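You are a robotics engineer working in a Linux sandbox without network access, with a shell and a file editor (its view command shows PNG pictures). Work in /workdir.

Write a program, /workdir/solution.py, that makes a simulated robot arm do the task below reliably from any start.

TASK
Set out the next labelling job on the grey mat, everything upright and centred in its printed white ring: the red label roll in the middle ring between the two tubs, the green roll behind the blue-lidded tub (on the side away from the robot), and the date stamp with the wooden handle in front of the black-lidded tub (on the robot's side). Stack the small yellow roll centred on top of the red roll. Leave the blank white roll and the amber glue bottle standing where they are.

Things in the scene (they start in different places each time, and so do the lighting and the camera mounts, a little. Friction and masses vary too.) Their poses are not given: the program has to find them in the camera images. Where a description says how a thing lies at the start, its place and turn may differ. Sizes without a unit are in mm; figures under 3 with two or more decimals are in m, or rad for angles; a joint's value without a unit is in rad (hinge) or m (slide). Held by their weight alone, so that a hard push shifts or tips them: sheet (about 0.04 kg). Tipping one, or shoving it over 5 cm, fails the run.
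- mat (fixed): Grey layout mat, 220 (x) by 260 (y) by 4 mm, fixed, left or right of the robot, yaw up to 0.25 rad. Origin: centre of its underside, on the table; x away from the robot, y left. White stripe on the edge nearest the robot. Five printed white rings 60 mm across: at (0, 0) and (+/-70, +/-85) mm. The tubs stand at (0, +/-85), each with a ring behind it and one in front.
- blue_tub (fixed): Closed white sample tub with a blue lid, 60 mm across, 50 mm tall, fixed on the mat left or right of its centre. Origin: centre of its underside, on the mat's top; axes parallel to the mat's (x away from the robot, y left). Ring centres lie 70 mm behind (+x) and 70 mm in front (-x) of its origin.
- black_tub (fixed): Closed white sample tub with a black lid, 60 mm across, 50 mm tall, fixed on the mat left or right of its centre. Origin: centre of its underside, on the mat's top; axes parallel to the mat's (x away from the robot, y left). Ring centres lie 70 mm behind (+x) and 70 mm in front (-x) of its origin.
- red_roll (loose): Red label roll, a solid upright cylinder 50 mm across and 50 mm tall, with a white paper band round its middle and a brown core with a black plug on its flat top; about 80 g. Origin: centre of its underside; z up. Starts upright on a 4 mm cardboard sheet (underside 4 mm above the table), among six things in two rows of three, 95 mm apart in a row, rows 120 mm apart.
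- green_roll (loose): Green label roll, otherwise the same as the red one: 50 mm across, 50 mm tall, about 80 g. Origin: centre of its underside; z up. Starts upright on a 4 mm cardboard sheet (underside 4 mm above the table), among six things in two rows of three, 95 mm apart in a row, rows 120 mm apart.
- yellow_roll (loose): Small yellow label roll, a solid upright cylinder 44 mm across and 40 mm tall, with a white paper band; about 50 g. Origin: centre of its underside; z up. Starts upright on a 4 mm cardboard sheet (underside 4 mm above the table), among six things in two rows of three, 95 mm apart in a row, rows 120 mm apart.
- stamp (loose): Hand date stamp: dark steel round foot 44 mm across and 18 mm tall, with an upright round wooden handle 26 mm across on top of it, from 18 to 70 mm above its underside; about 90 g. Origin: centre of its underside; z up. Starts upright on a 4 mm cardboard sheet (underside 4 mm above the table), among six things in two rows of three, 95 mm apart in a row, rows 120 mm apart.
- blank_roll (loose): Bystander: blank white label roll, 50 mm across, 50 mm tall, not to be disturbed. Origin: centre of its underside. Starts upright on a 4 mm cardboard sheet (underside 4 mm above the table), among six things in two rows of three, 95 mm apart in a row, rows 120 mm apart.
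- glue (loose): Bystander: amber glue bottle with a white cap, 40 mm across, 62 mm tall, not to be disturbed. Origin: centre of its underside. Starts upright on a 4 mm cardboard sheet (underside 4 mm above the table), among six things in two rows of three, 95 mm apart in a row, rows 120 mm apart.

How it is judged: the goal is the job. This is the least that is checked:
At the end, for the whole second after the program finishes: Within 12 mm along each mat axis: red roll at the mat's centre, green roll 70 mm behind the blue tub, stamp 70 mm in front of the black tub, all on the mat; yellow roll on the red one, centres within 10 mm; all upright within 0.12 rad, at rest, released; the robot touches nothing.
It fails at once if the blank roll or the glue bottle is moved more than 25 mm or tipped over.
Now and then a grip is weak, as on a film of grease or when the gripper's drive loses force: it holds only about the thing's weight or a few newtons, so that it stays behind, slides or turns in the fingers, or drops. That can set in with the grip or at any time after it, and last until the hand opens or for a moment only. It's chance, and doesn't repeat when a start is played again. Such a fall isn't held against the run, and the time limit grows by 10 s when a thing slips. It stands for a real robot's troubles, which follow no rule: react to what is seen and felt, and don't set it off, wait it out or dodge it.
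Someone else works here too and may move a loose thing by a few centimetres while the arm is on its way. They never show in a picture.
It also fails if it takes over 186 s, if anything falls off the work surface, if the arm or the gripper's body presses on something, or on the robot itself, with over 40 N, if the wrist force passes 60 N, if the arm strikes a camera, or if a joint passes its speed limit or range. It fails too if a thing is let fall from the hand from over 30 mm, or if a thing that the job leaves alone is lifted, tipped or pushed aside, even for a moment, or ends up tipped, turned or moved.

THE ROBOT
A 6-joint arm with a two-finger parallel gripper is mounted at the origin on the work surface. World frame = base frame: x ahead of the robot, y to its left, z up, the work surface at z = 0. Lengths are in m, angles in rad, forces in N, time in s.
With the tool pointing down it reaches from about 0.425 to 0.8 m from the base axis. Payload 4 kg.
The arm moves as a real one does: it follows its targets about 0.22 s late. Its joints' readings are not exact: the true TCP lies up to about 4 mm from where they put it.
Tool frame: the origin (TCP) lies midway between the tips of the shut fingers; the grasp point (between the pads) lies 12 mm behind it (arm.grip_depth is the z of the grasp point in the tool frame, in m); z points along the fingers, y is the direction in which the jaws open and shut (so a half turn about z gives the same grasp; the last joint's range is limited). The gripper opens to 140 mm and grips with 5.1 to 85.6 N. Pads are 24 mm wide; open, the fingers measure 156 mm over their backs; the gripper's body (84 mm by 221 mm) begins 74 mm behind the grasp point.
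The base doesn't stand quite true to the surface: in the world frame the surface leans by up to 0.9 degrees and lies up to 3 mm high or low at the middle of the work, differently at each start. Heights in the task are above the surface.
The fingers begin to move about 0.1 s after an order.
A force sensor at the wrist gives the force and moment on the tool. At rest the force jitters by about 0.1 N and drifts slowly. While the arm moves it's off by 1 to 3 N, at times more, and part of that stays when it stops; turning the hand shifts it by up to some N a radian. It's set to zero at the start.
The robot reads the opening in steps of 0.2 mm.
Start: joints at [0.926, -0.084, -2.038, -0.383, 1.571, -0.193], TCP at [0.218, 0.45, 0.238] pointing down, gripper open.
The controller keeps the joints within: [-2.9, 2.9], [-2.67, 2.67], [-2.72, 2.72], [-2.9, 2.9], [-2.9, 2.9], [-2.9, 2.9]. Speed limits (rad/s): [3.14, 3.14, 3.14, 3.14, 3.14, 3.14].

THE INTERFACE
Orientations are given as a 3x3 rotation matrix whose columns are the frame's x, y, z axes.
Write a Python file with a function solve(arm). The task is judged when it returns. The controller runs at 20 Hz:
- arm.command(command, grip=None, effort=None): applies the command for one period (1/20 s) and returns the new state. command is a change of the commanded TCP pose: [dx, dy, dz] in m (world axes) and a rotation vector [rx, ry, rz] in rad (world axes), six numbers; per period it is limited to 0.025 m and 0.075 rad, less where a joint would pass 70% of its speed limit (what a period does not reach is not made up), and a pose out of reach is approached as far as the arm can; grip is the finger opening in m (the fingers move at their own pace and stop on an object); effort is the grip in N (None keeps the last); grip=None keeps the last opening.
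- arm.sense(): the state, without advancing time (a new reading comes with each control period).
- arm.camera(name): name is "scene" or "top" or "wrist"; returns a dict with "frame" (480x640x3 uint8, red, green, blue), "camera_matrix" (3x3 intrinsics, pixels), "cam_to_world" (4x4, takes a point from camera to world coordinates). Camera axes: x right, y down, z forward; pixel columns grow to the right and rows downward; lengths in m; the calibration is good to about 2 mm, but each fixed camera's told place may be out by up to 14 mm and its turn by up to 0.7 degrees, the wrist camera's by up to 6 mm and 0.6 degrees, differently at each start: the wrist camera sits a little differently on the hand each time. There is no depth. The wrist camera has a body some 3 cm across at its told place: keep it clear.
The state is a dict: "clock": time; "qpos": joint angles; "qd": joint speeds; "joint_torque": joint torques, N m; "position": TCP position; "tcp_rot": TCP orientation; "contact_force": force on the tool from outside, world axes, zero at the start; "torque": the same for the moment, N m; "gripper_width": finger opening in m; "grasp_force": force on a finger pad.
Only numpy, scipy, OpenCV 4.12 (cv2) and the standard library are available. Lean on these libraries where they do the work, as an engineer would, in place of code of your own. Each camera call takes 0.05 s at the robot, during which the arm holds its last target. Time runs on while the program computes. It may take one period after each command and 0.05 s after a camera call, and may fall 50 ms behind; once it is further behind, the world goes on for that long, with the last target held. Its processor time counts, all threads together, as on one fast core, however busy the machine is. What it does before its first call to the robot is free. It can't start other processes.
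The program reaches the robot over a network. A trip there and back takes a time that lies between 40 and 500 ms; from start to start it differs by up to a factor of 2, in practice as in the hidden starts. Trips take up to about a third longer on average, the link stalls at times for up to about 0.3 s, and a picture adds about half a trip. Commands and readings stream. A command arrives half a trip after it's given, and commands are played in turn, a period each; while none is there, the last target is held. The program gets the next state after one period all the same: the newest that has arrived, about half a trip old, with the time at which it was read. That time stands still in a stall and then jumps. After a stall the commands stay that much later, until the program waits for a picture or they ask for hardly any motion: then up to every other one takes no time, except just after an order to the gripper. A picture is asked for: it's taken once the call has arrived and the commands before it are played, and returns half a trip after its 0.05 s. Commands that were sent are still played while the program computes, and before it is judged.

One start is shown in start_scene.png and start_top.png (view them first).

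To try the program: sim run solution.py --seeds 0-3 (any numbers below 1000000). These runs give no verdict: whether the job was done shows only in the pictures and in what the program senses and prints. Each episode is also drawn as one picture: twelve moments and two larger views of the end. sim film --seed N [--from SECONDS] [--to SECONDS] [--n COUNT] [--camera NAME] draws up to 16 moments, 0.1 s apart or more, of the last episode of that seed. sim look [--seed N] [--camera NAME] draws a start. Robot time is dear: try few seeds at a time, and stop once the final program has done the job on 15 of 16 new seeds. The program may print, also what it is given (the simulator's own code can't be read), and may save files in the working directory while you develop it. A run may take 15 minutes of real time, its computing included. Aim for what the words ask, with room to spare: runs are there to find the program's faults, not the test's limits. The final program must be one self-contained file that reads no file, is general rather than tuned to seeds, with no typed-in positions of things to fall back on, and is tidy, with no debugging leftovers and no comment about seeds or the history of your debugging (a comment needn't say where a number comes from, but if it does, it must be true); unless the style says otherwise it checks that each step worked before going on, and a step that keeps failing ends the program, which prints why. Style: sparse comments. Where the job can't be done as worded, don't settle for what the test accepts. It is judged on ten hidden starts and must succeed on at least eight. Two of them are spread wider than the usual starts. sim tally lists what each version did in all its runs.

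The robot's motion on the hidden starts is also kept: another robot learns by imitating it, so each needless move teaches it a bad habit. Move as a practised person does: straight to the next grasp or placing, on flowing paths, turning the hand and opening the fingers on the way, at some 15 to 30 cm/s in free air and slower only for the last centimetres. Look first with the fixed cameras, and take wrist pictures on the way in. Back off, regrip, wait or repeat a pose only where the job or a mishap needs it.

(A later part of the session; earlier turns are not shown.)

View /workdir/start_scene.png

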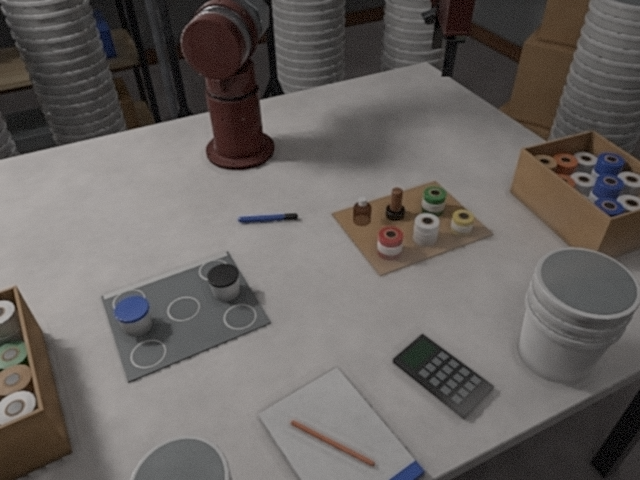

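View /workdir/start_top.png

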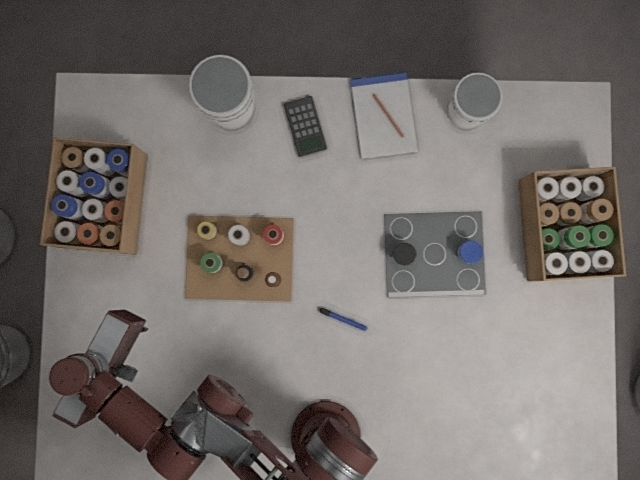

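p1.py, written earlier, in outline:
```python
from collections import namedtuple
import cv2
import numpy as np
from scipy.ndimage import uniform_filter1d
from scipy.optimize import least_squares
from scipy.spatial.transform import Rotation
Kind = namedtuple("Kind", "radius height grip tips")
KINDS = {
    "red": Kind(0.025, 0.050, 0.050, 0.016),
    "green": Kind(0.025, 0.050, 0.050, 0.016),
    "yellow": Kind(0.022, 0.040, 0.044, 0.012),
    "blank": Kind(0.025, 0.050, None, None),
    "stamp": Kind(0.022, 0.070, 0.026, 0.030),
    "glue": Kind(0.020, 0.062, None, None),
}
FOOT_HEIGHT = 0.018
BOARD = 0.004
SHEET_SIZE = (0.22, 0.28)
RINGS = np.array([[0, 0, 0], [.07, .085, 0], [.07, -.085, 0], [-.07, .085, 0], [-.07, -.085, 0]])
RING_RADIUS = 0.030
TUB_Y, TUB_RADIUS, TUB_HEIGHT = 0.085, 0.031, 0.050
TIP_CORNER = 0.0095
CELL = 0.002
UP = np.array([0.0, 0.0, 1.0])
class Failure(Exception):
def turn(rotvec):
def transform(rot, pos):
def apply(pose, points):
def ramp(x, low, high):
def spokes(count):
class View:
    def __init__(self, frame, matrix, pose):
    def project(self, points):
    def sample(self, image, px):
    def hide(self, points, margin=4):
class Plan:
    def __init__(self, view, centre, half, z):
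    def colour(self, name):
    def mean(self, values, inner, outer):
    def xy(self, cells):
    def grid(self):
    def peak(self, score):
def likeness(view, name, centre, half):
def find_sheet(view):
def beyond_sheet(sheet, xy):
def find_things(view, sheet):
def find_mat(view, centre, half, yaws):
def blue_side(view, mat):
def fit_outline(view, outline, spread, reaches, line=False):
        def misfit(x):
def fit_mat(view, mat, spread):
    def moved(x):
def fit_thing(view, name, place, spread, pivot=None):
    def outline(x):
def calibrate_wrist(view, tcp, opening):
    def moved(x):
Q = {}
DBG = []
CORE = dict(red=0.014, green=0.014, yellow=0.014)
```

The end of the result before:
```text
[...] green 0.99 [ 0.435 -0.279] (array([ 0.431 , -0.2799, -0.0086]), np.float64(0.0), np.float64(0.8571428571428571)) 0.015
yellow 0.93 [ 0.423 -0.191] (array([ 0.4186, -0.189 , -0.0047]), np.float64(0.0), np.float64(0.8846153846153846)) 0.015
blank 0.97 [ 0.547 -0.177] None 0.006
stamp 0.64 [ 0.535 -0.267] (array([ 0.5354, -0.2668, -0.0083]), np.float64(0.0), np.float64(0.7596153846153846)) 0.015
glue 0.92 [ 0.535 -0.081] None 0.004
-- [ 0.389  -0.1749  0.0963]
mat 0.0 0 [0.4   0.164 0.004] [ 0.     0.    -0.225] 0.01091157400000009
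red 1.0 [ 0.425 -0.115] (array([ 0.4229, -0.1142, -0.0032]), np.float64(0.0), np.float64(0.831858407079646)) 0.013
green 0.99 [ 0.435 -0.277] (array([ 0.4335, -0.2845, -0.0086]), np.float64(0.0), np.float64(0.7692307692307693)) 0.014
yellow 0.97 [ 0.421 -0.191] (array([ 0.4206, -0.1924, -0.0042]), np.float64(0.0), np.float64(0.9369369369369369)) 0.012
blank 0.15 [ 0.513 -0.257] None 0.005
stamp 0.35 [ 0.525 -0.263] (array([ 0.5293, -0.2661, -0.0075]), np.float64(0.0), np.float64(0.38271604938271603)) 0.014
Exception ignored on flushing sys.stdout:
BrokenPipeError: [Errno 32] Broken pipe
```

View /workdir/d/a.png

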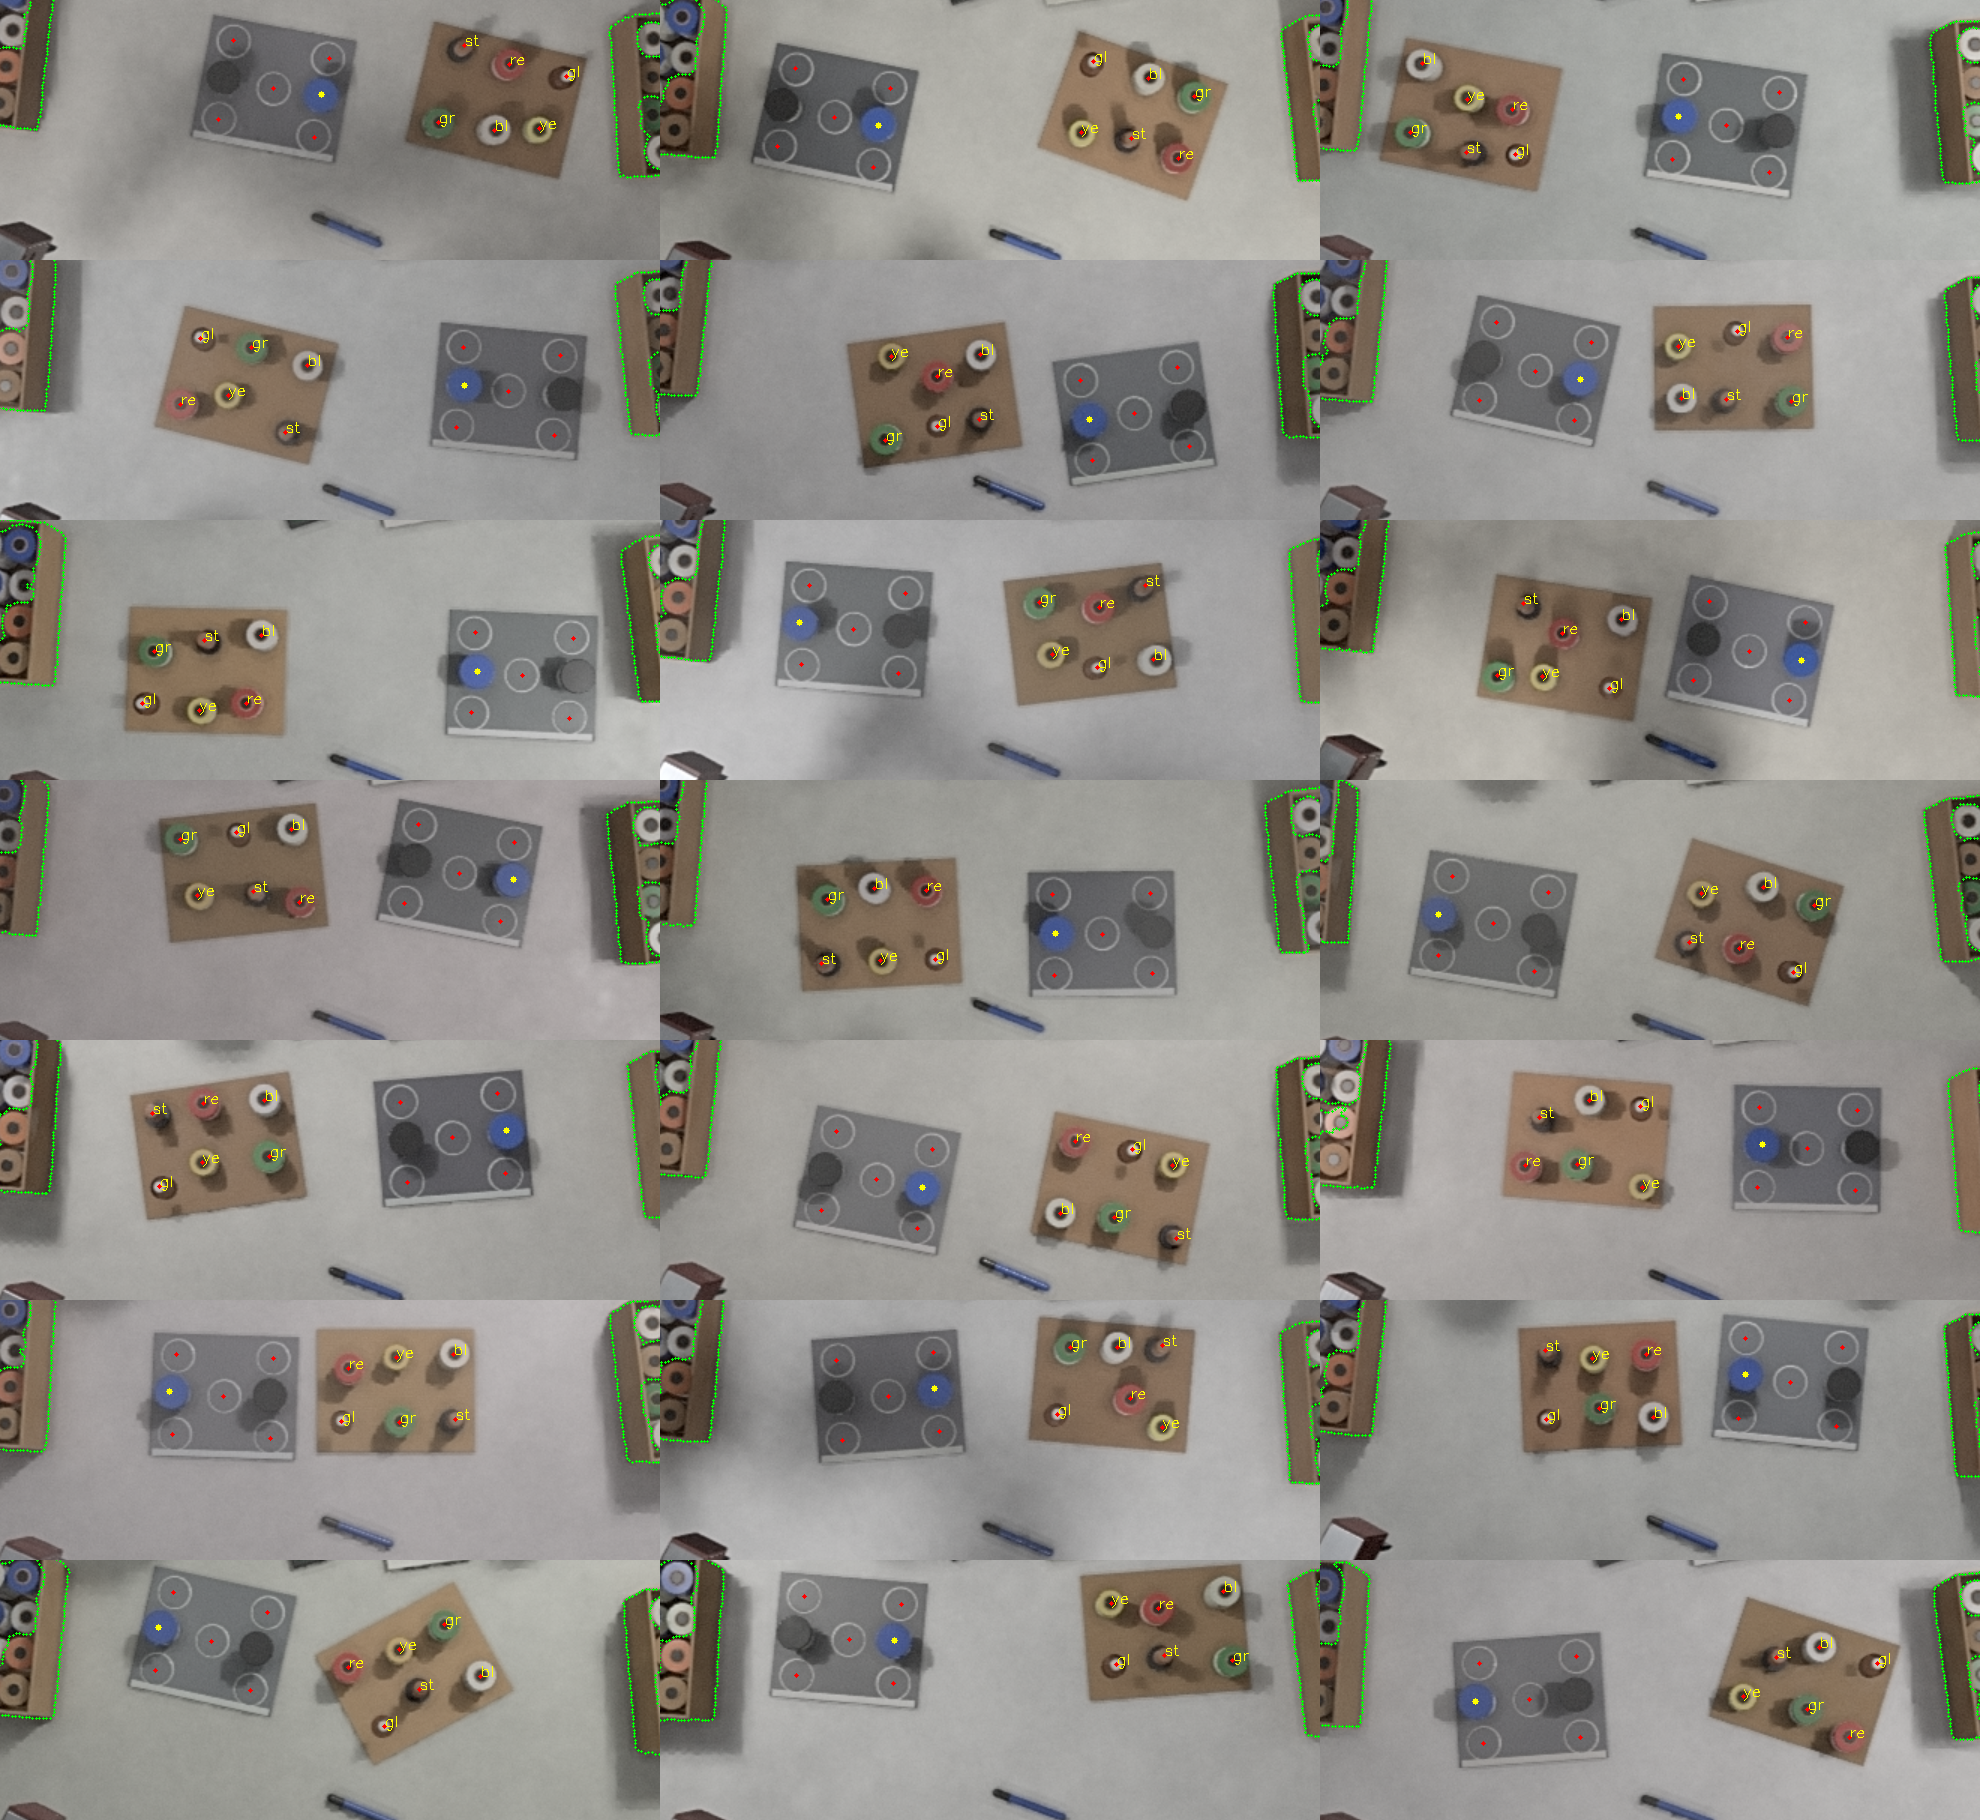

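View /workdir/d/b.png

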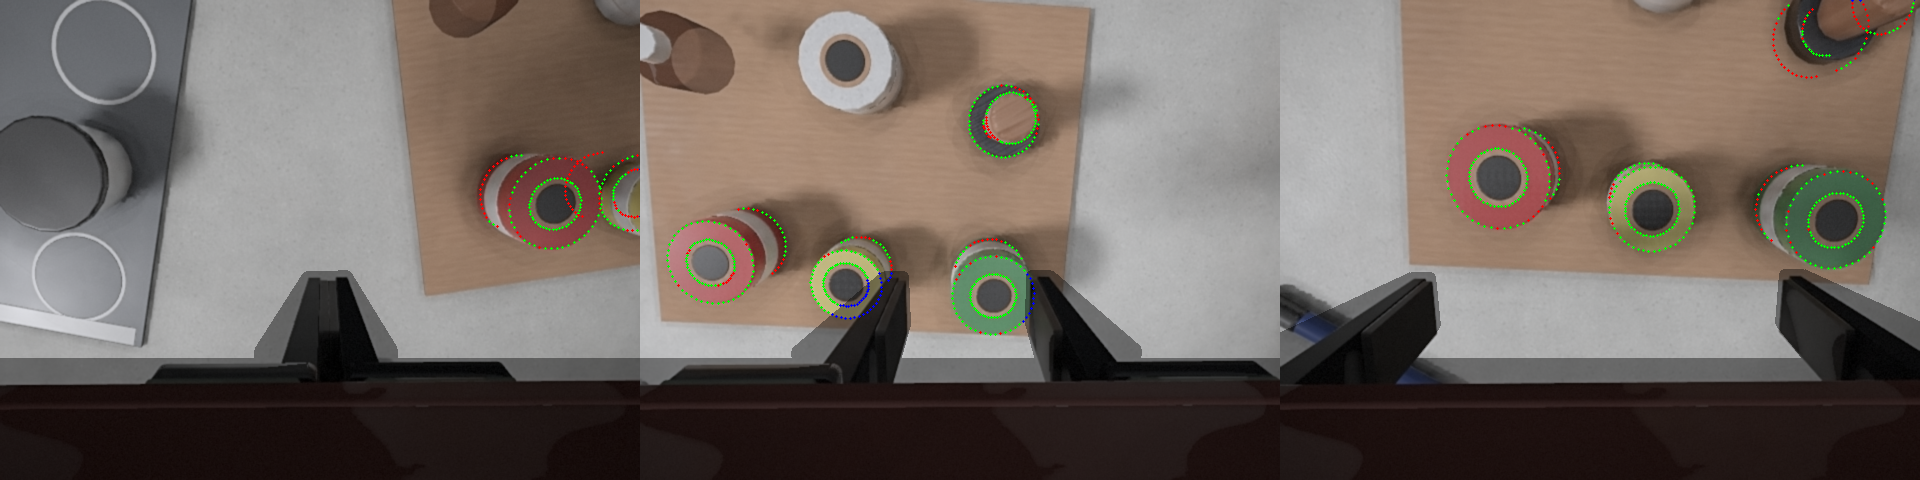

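```bash
cd /workdir; cat > t3.py <<'E'
from p1 import *
import p1,pickle
np.set_printoptions(precision=4,suppress=True,linewidth=200)
log,pics=pickle.load(open('d/ex0.pkl','rb'))
c,s=pics[1][1:3];T=transform(s['tcp_rot'],s['position'])
told=np.linalg.inv(T)@c['cam_to_world'];M=calibrate_wrist(View(c['frame'],c['camera_matrix'],c['cam_to_world']),T,.1404)
mat=transform(turn(-.215*UP),[.456,.231,.003])
W=[(c,s) for n,c,s,*_ in pics[2:] if n=='wrist']
data=[]
for c,s in [W[i] for i in (0,1,2,4,5,6)]:
    tcp=c['cam_to_world']@np.linalg.inv(told);v=View(c['frame'],c['camera_matrix'],tcp@M)
    rim=np.tile(spokes(90),(5,1));cen=np.repeat(RINGS,90,0)
    rs=np.arange(.022,.037,.0001)
    px=v.project(apply(mat,cen[:,None]+rs[:,None]*rim[:,None]));g=v.sample(v.image,px).mean(2)
    lo=np.percentile(g,30,axis=1)[:,None];w=(g-lo-.5*(g.max(1)[:,None]-lo)).clip(0)
    ok=(g.max(1)-lo[:,0]>40)&((w>0).sum(1)<45)&(g.min(1)>60)&(w[:,0]==0)&(w[:,-1]==0)&(px[:,:,1].max(1)<355)
    pt=(px*w[...,None]).sum(1)/(w.sum(1)[:,None]+1e-9)
    print(ok.sum(),np.median((w>0).sum(1)[ok]))
    data.append((v,pt[ok],cen[ok]))
def res(x,split=False):
    out=[]
    for i,(v,pt,cen) in enumerate(data):
        K=v.matrix;n=(pt-K[:2,2])/K[0,0];n=n*(1-x[1]*(n**2).sum(1)[:,None])
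        m=mat@transform(turn(x[5+6*i:8+6*i]),x[2+6*i:5+6*i]);C=np.linalg.inv(m)@v.pose
        d=np.c_[n,np.ones(len(n))]@C[:3,:3].T;P=C[:3,3]-d*(C[2,3]/d[:,2])[:,None]
        out.append((np.linalg.norm(P-cen,axis=1)-x[0])*1000)
    return out if split else np.concatenate(out+[x[2:]*10])
r=least_squares(res,np.r_[.03,np.zeros(37)],loss='cauchy',f_scale=.2,x_scale=.01)
print(r.x[:2]);print(r.x[2:].reshape(-1,6));print([np.median(abs(o)) for o in res(r.x,True)])
E
python3 t3.py
```

```text
309 25.0
312 24.0
296 24.0
194 25.0
348 25.0
131 23.0
[0.0286 0.0037]
[[ 0.     -0.0008  0.0029  0.0125  0.0132 -0.001 ]
 [ 0.0001 -0.0006  0.0032  0.0129  0.0123 -0.001 ]
 [ 0.0007 -0.0009  0.003   0.0122  0.0129 -0.001 ]
 [-0.0004  0.0019  0.002   0.0182  0.0047 -0.0014]
 [ 0.0004  0.0016  0.003   0.0163  0.0059 -0.0012]
 [ 0.0017  0.0008  0.0052  0.0122  0.0054 -0.0035]]
[np.float64(0.03309608620576804), np.float64(0.03062442768211361), np.float64(0.03135452569349474), np.float64(0.027185924348114426), np.float64(0.03261575423361626), np.float64(0.05300534791871647)]
```

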